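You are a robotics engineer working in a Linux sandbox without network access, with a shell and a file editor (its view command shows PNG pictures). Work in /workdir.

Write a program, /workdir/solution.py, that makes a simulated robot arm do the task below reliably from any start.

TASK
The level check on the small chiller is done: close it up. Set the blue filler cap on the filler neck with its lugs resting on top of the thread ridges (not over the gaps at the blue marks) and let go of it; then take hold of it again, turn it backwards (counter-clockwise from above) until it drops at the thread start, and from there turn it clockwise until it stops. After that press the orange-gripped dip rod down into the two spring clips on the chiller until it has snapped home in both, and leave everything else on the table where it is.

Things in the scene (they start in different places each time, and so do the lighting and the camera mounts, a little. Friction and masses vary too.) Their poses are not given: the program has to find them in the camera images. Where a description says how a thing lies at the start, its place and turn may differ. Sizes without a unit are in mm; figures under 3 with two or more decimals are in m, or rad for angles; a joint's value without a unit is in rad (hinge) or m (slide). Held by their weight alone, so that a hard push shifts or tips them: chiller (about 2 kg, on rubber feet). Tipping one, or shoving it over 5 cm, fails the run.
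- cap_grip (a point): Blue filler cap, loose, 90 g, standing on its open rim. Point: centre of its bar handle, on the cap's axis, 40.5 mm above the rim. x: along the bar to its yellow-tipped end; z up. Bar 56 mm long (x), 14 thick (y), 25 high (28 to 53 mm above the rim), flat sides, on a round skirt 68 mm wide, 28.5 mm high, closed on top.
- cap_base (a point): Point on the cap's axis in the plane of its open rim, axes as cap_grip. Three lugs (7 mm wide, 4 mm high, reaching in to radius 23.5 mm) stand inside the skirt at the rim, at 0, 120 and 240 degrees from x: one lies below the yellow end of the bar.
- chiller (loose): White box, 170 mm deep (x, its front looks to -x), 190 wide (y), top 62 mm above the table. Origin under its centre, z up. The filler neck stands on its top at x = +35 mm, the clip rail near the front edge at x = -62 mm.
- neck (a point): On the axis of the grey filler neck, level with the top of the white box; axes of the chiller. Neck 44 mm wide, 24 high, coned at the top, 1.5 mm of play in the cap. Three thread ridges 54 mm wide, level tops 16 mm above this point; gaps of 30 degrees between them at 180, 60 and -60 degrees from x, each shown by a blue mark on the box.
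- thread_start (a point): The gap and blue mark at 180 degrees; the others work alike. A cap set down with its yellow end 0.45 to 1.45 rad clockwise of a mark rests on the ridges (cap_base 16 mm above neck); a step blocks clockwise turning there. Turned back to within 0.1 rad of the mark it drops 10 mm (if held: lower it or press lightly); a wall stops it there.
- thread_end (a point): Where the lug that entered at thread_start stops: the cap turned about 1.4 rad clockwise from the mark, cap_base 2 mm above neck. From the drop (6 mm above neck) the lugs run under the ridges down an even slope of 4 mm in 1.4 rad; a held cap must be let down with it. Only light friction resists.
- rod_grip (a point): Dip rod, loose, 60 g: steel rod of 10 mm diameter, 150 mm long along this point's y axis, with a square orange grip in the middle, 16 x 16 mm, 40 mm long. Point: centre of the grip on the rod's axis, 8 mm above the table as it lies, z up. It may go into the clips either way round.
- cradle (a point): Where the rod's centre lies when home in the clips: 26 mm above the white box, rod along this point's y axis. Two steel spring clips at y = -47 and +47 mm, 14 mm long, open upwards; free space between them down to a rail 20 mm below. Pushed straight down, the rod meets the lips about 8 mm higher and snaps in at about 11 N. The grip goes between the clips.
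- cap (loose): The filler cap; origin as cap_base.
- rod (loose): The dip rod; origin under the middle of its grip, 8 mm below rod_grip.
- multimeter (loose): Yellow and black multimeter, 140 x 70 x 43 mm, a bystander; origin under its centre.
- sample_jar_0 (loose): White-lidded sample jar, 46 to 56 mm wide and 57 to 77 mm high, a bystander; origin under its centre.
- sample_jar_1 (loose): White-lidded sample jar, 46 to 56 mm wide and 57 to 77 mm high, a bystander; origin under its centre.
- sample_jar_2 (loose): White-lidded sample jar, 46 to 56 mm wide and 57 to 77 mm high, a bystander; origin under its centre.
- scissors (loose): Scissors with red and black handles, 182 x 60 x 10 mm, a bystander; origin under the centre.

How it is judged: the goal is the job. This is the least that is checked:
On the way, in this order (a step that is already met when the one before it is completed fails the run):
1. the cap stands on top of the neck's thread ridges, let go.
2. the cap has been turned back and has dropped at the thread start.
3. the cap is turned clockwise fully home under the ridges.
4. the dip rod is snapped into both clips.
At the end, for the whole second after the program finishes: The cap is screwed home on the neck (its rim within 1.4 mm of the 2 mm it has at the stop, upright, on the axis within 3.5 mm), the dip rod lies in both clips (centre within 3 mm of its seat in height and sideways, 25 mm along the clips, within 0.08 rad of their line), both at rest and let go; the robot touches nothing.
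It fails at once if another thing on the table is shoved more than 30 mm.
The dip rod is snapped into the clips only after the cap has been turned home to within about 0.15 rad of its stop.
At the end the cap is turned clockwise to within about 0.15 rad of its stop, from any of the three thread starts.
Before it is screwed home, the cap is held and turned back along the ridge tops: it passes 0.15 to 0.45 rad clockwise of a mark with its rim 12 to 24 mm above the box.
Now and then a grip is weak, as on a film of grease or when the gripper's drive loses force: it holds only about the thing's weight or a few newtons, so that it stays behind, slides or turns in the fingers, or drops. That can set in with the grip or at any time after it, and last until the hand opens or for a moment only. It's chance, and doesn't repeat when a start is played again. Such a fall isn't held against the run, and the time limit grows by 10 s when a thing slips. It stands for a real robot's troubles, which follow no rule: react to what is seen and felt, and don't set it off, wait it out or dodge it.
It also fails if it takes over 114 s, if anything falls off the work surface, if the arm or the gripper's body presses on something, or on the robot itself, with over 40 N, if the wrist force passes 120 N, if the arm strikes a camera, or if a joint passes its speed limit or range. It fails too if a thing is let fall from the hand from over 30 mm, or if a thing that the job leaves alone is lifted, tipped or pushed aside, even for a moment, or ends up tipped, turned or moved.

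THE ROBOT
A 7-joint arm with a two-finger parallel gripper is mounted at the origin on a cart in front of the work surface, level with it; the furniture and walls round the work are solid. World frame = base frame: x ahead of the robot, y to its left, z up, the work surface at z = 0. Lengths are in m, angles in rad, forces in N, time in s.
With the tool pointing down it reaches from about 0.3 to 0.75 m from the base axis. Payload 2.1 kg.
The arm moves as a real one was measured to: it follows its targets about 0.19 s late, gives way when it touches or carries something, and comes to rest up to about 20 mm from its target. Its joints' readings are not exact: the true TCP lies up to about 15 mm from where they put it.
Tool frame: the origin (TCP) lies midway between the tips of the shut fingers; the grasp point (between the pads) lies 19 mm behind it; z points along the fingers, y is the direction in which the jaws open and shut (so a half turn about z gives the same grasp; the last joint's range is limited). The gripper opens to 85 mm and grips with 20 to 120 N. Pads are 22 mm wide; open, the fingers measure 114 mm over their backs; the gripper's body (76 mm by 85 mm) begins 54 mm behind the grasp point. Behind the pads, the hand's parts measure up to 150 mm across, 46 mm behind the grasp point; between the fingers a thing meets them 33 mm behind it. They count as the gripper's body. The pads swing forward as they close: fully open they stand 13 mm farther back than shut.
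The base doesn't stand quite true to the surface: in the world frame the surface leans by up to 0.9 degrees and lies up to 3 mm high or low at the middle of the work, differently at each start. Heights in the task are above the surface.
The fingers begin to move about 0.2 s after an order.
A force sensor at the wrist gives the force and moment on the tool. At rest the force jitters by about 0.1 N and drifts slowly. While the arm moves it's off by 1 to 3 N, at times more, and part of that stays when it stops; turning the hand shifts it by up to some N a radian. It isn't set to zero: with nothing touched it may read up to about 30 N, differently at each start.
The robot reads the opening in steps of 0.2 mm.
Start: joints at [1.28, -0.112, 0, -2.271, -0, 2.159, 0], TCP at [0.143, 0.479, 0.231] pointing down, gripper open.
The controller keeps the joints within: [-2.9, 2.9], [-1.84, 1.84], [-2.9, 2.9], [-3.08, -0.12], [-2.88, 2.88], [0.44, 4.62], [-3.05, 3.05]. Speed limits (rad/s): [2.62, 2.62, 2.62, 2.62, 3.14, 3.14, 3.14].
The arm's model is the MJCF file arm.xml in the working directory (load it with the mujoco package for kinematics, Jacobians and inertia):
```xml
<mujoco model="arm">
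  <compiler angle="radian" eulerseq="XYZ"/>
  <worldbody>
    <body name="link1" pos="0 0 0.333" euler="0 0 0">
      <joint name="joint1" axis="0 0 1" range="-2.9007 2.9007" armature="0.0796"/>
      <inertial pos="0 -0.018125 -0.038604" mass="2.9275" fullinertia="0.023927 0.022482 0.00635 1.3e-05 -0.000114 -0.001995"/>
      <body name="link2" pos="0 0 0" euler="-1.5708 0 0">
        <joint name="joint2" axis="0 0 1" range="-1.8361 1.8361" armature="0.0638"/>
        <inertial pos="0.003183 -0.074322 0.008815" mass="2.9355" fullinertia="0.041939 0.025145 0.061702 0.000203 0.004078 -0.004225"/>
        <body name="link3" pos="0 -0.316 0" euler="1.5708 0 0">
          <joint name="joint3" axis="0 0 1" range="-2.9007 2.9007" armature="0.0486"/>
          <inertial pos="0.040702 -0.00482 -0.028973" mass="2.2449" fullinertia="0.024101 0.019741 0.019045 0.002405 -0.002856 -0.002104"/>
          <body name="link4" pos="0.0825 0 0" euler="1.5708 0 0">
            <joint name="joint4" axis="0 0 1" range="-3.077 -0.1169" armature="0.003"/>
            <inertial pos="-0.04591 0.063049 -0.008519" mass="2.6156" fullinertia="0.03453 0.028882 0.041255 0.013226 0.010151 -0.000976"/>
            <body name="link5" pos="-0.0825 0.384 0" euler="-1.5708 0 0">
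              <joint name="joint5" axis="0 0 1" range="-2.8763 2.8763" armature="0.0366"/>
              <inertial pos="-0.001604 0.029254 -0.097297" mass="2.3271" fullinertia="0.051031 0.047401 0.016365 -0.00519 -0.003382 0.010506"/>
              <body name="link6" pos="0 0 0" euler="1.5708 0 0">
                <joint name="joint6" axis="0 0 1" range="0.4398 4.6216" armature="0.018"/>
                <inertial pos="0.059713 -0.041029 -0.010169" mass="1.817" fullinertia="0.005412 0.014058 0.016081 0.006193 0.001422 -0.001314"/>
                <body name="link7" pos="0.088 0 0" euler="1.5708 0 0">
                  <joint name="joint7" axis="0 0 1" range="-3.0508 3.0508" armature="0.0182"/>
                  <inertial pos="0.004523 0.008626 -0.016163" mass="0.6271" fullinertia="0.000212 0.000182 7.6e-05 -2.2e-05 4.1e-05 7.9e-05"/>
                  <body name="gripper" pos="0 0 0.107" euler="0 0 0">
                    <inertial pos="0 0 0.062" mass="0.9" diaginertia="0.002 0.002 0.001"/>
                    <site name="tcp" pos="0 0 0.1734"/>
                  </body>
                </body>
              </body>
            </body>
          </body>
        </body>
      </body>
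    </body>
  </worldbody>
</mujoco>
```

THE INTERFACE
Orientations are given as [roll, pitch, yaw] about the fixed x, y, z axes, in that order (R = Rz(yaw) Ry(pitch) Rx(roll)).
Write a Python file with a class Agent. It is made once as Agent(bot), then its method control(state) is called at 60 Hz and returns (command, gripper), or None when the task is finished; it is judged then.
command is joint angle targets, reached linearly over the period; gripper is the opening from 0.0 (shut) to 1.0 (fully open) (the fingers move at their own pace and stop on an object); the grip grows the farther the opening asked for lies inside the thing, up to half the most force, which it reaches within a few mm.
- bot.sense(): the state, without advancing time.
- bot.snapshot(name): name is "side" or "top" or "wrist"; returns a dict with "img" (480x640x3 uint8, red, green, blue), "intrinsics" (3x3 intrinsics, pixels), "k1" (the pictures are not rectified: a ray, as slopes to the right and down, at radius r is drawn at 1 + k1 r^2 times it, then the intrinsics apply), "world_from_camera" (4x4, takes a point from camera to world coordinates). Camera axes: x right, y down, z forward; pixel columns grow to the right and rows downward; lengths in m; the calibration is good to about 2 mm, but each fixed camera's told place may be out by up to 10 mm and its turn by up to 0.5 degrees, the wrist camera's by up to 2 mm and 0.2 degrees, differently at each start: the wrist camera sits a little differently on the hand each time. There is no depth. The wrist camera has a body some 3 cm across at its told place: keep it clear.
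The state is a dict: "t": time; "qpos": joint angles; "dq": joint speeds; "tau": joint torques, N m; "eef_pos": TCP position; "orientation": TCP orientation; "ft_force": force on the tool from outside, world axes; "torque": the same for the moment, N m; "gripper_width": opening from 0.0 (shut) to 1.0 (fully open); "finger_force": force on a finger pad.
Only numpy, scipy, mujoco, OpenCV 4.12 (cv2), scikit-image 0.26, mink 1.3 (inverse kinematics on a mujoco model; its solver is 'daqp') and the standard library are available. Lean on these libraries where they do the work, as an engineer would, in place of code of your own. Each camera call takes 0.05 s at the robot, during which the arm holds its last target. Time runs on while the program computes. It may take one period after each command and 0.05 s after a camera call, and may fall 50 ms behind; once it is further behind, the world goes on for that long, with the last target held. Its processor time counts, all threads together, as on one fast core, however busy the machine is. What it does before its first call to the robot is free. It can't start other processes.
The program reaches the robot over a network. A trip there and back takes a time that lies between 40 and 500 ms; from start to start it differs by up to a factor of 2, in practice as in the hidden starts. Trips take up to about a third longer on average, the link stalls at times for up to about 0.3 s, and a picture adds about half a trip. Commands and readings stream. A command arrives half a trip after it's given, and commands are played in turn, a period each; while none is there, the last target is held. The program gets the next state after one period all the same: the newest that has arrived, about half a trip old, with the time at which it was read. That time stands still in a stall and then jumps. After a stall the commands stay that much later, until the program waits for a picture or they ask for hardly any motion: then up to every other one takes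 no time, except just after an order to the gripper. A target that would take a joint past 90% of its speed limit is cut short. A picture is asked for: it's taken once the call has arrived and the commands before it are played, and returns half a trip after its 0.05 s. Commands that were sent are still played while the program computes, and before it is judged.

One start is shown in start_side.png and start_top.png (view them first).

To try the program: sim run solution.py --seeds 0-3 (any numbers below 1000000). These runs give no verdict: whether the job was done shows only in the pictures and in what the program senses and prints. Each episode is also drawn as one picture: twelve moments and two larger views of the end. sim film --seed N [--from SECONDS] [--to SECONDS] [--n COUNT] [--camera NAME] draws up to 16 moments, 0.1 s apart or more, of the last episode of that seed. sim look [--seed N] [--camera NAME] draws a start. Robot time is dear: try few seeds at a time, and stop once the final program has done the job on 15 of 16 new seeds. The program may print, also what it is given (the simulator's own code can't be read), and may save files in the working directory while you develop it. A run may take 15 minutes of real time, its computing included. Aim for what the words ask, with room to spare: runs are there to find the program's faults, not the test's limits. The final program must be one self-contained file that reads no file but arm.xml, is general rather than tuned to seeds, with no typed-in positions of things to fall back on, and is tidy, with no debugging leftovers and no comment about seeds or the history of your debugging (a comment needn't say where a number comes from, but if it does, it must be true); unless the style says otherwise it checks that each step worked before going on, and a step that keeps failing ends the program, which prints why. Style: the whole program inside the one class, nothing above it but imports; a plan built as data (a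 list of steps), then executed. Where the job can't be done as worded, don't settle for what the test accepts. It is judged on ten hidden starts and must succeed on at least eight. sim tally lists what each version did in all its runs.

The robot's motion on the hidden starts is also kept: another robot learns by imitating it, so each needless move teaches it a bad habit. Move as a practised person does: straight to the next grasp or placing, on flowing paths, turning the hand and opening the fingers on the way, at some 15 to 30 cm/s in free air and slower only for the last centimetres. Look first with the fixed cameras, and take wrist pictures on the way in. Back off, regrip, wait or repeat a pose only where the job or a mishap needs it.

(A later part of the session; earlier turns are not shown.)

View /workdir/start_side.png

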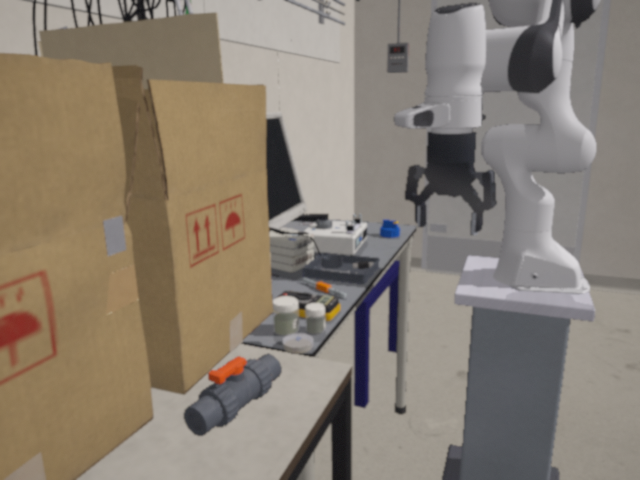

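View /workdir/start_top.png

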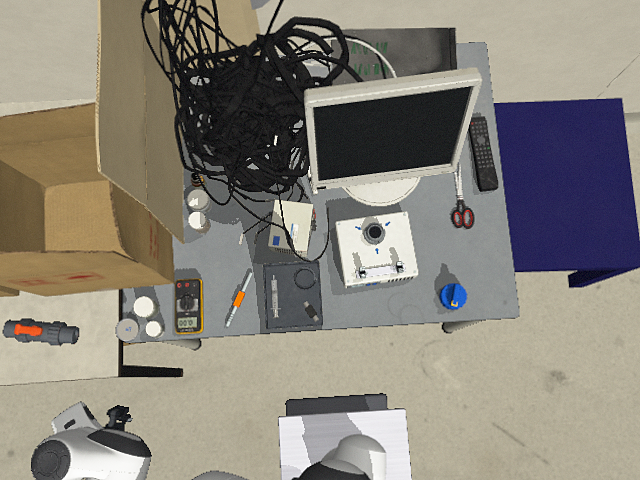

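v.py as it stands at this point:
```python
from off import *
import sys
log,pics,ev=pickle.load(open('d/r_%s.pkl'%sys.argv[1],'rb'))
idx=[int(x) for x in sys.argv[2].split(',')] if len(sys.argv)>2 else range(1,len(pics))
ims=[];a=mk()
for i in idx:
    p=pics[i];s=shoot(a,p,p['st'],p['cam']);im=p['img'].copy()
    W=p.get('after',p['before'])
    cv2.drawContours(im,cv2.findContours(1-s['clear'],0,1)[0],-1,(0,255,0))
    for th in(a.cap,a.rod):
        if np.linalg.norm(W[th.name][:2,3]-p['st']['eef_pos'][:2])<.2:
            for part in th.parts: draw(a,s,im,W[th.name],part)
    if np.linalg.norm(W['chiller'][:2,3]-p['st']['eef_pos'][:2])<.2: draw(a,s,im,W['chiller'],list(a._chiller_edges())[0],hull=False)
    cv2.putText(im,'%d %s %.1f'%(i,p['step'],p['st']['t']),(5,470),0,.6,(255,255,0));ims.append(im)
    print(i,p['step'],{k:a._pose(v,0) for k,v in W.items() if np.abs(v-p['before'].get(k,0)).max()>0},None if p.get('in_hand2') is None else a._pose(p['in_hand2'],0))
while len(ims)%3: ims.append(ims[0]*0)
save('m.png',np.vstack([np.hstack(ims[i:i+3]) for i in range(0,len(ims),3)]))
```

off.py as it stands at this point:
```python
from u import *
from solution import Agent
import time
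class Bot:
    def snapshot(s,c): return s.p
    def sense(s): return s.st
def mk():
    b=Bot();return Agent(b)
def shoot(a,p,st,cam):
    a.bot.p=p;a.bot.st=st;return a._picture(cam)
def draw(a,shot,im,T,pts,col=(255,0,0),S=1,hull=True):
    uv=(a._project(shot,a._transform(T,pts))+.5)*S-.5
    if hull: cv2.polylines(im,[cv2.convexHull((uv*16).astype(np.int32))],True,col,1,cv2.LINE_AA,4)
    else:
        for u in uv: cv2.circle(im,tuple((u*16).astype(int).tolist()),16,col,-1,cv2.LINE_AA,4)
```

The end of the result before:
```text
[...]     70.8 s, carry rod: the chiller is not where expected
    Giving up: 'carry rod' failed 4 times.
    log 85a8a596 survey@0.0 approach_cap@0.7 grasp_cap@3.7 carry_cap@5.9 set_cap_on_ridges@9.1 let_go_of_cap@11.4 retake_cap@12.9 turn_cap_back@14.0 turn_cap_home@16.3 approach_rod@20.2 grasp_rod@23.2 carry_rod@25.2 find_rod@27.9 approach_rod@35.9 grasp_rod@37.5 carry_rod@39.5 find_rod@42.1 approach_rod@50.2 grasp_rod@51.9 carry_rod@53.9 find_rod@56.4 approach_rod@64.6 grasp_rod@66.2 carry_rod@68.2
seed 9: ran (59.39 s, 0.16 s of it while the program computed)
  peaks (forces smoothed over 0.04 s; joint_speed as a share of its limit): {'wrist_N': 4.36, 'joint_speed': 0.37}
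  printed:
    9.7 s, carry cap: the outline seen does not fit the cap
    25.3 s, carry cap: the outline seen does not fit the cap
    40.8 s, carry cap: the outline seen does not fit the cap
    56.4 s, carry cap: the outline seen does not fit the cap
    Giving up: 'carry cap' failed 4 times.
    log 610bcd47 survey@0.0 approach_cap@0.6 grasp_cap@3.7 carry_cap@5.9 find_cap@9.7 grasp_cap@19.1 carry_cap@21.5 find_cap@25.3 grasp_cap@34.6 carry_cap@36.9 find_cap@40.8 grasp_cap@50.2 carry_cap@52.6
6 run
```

```bash
cd /workdir; python v.py 85a8a596 2,4,5 ; mv m.png m1.png; python v.py 610bcd47 1,2,3; mv m.png m2.png; python v.py cf88c556 1,2,3; python -c "
import cv2,numpy as np
cv2.imwrite('m.png',np.vstack([cv2.imread(f) for f in('m1.png','m2.png','m.png')]))"
```

View /workdir/m.png

```text
2 carry cap {'chiller': array([ 0.5551, -0.1528,  0.0668, -0.0064, -0.0021,  0.1417]), 'cap': array([ 0.5681, -0.0637,  0.1267,  0.0101, -0.0052, -1.668 ])} [ 0.0007  0.0002 -0.0334 -0.0046 -0.0086 -3.1394]
4 approach rod {'rod': array([ 0.4521, -0.3373,  0.0154, -0.0007,  0.0003,  2.1898])} [ 0.0008  0.     -0.0336  0.      0.     -3.1416]
5 carry rod {'rod': array([ 0.4586, -0.1653,  0.1645, -0.001 ,  0.001 ,  1.7086])} [-0.0004  0.0002  0.0048 -0.0006 -0.0032  3.1408]
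1 approach cap {'chiller': array([ 0.5608, -0.1286,  0.062 ,  0.    ,  0.    ,  0.    ]), 'cap': array([ 0.5633,  0.2363,  0.0025,  0.0017, -0.0006,  1.2681]), 'rod': array([ 0.5054, -0.3304,  0.008 ,  0.    ,  0.    ,  1.8394])} None
2 carry cap {} [ 0.0001  0.     -0.034   0.      0.      0.    ]
3 find cap {'cap': array([ 0.5627,  0.2356,  0.0027,  0.0015, -0.0011,  1.2606])} [ 0.0001  0.     -0.034   0.      0.      0.    ]
1 approach cap {'chiller': array([ 0.5302, -0.1421,  0.062 ,  0.    ,  0.    ,  0.24  ]), 'cap': array([ 0.4547,  0.3732,  0.0097, -0.0001, -0.0021, -0.8676]), 'rod': array([ 0.4917, -0.3587,  0.008 ,  0.    ,  0.    ,  1.0204])} None
2 find cap {'cap': array([ 0.4559,  0.3741,  0.0141,  0.0138, -0.1281, -0.966 ])} [ 0.0004  0.     -0.0354  0.      0.      0.    ]
3 approach cap {'cap': array([ 0.4554,  0.373 ,  0.0093,  0.    , -0.0021, -0.9297])} [ 0.0004  0.     -0.0354  0.      0.      0.    ]
```

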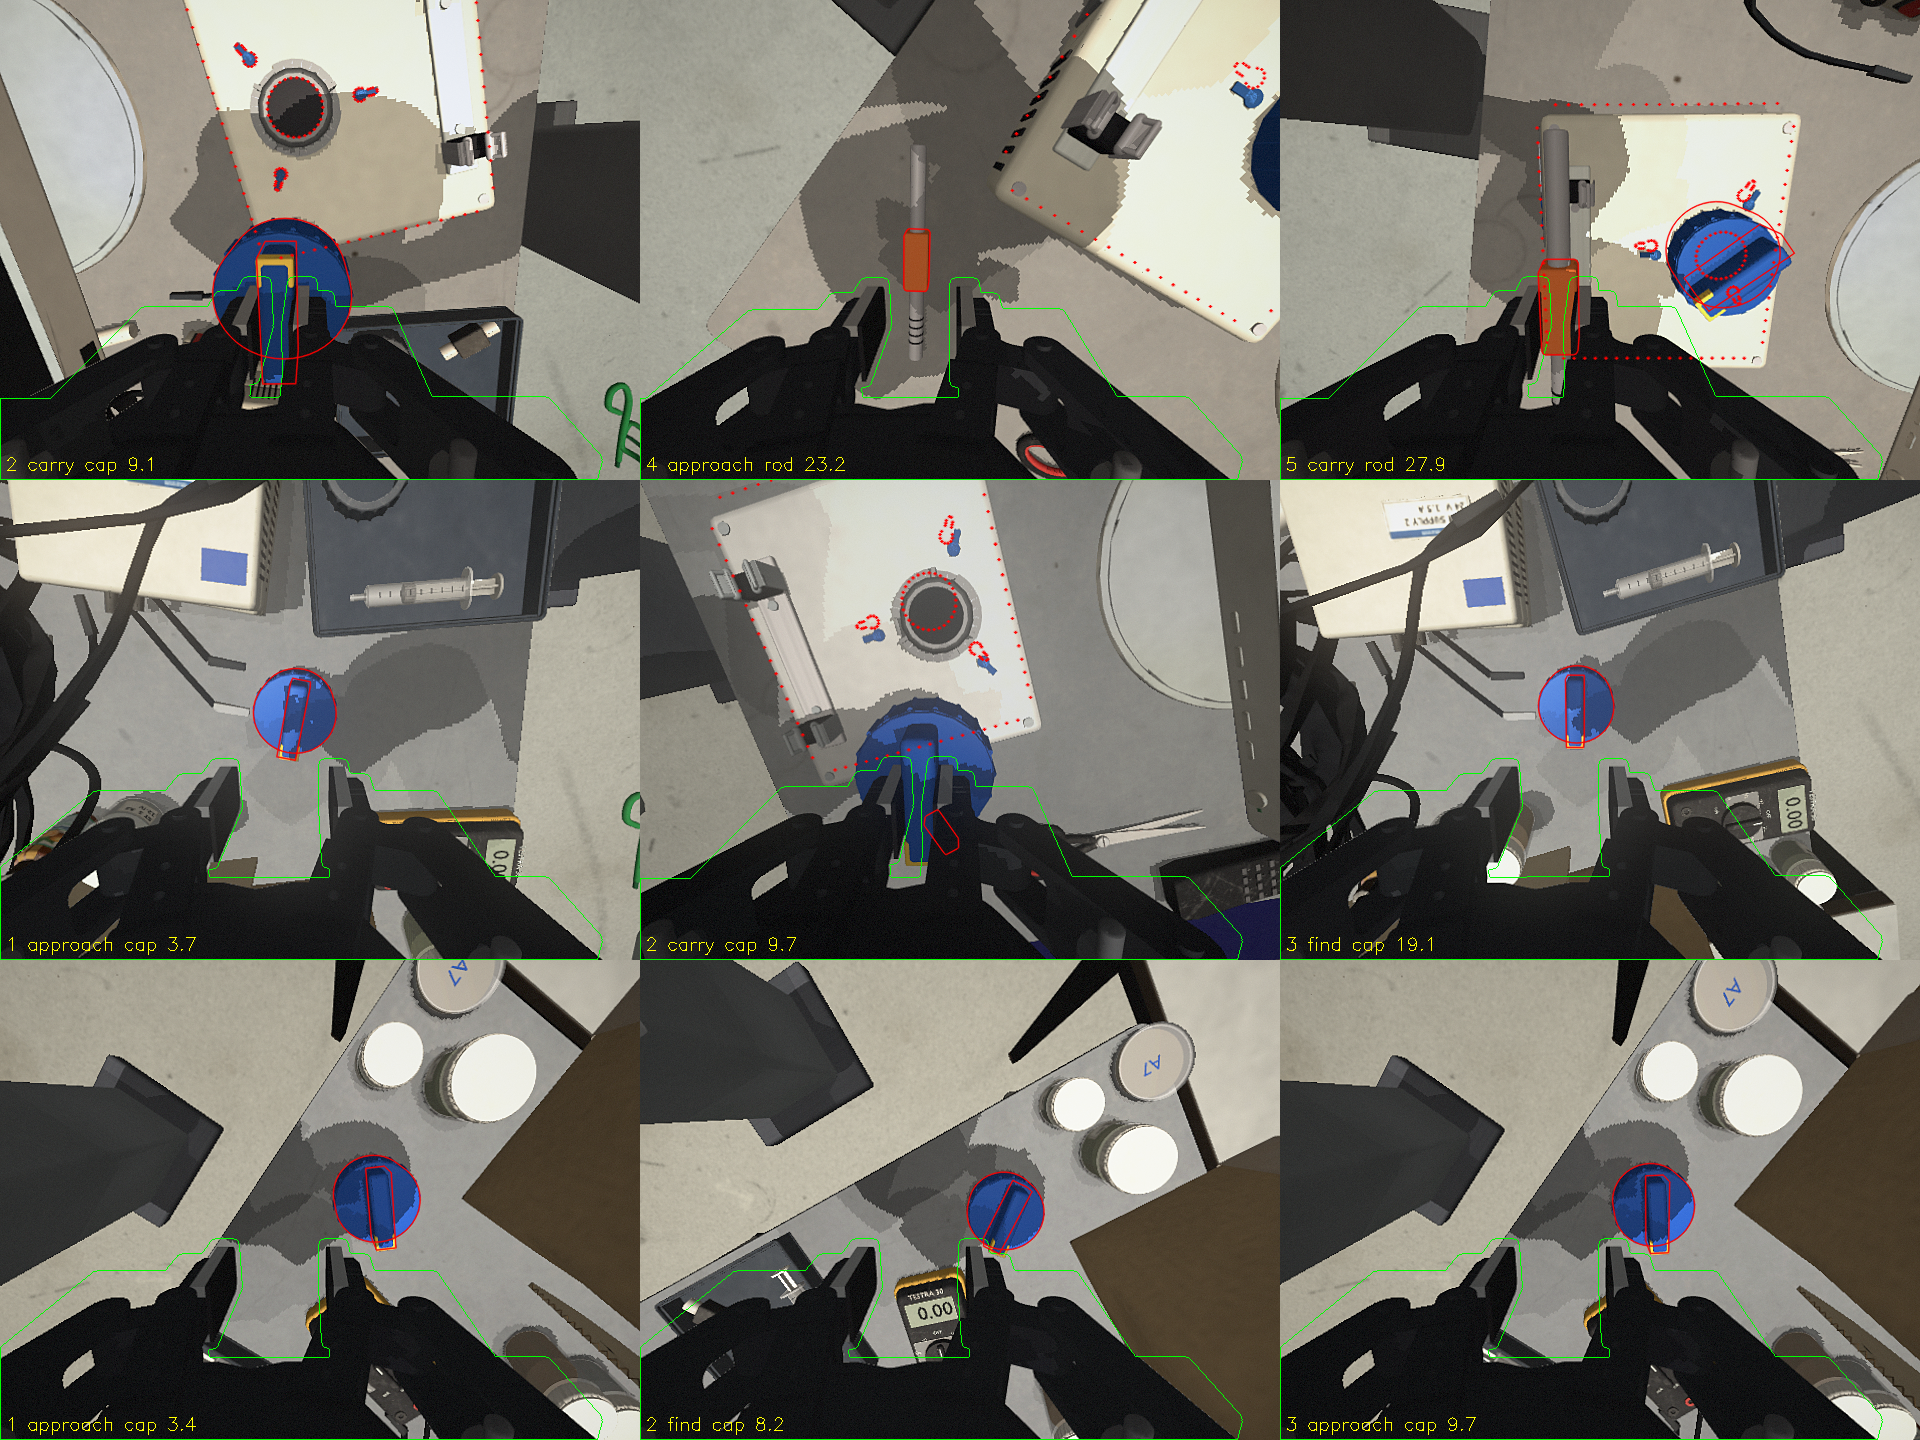

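```bash
cd /workdir; cat > t7.py <<'E'
from off import *
import sys
ims=[]
for k,i in [('610bcd47',2),('85a8a596',2),('9e8df938',2),('6c28a5e9',2),('e0a806d9',2),('610bcd47',1)]:
    p=pickle.load(open('d/r_%s.pkl'%k,'rb'))[1][i];a=mk();s=shoot(a,p,p['st'],'wrist')
    E=[];o=a._outside_hull
    def oh(v,e): E.append(e);return o(v,e)
    a._outside_hull=oh
    try: T=a._fit(s,a.cap,a._hand()@p['in_hand'] if i==2 else p['after']['cap'],lean=.005,roll=.003,turn=.003)
    except a.Mishap as e: print(e)
    im=p['img'].copy();im[~s['cap mask']]//=2
    im=cv2.resize(im[190:410,190:370],None,fx=3.5,fy=3.5,interpolation=0)
    for u in E[-1]: cv2.circle(im,tuple(((u-190+.5)*3.5).astype(int).tolist()),2,(255,0,0),-1)
    ims.append(im)
save('m.png',np.vstack([np.hstack(ims[:3]),np.hstack(ims[3:])]))
E
python t7.py
```

View /workdir/m.png

```text
the outline seen does not fit the cap
```

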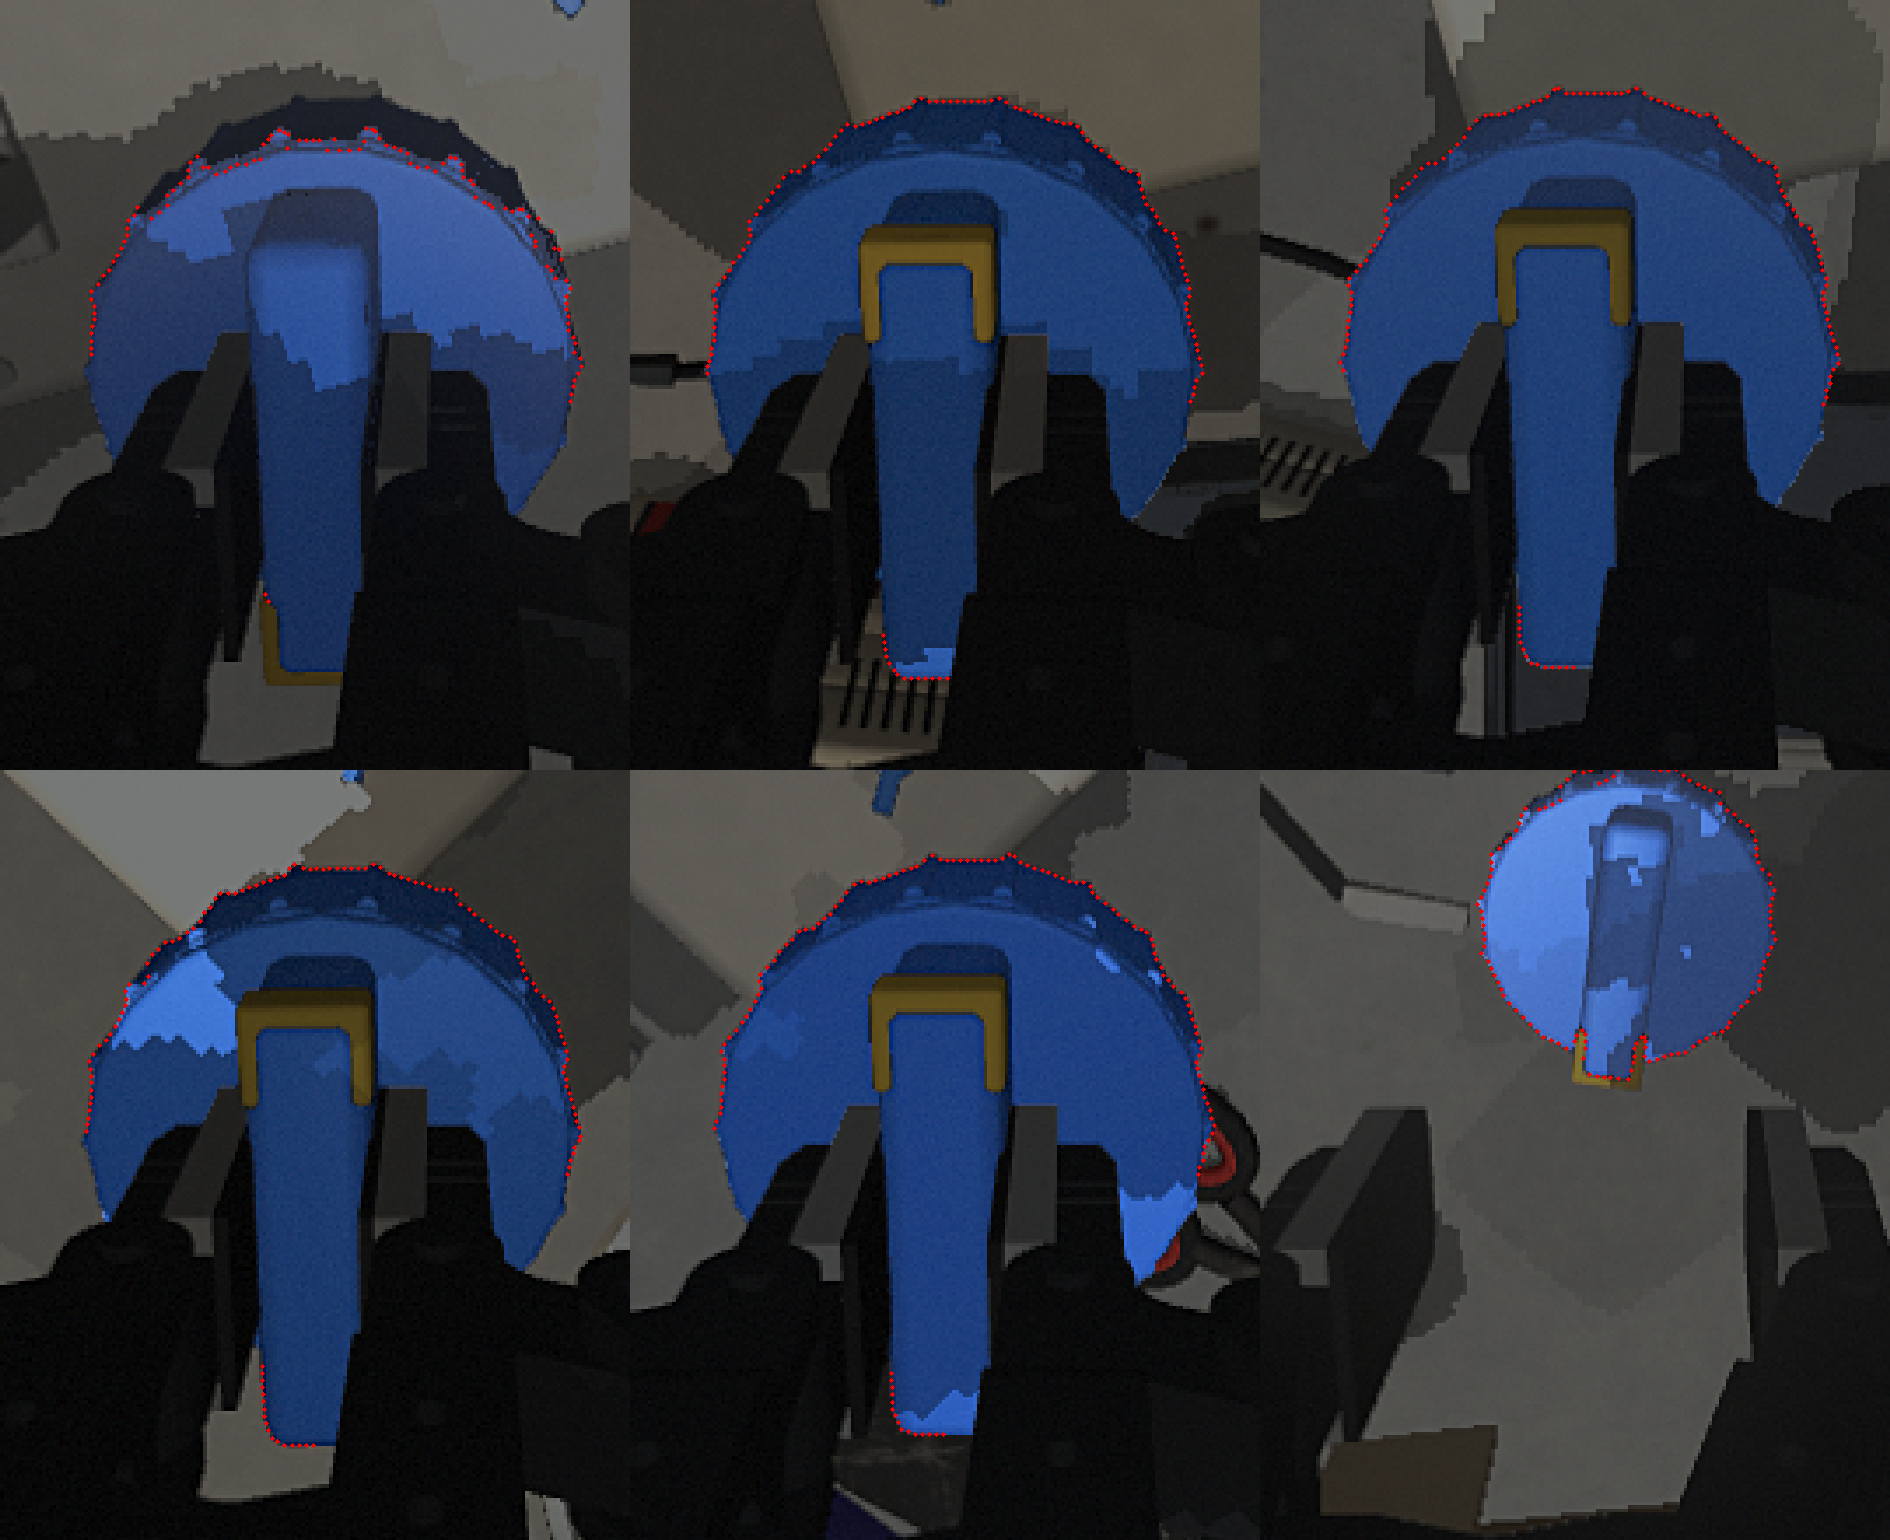

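```bash
cd /workdir; cat > t8.py <<'E'
from off import *
ims=[]
for k,i in [('610bcd47',2),('610bcd47',1),('9e8df938',2),('85a8a596',2),('cf88c556',4),('fa8e04b8',1)]:
    p=pickle.load(open('d/r_%s.pkl'%k,'rb'))[1][i];a=mk();s=shoot(a,p,p['st'],'wrist')
    print(k,i,p['img'][224:228,280:284].mean((0,1)),p['img'][210:213,280:284].mean((0,1)),np.median(p['img'][:280].reshape(-1,3),0))
    r=-s['rod'];im=p['img']//2
    for th,c in((.04,(90,90,90)),(.08,(0,160,0)),(.13,(220,220,0)),(.2,(255,120,0)),(.3,(255,0,0))): im[r>th]=c
    ims.append(im)
save('m.png',np.vstack([np.hstack(ims[:3]),np.hstack(ims[3:])]))
E
python t8.py
```

View /workdir/m.png

```text
610bcd47 2 [56.25  61.5   79.875] [137.0833 134.0833 127.4167] [137. 136. 131.]
610bcd47 1 [ 77.     119.     200.4375] [ 89.6667 137.8333 225.75  ] [105. 106. 105.]
9e8df938 2 [34.625  48.5625 78.6875] [155.8333 151.4167 139.6667] [160. 158. 151.]
85a8a596 2 [18.6875 38.5    71.125 ] [177.8333 167.6667 143.8333] [165. 159. 144.]
cf88c556 4 [15.375  33.5625 71.    ] [59.8333 59.5833 57.0833] [137. 135. 131.]
fa8e04b8 1 [ 66.6875 113.5625 202.0625] [163.4167 191.5    179.5   ] [94. 96. 95.]
```

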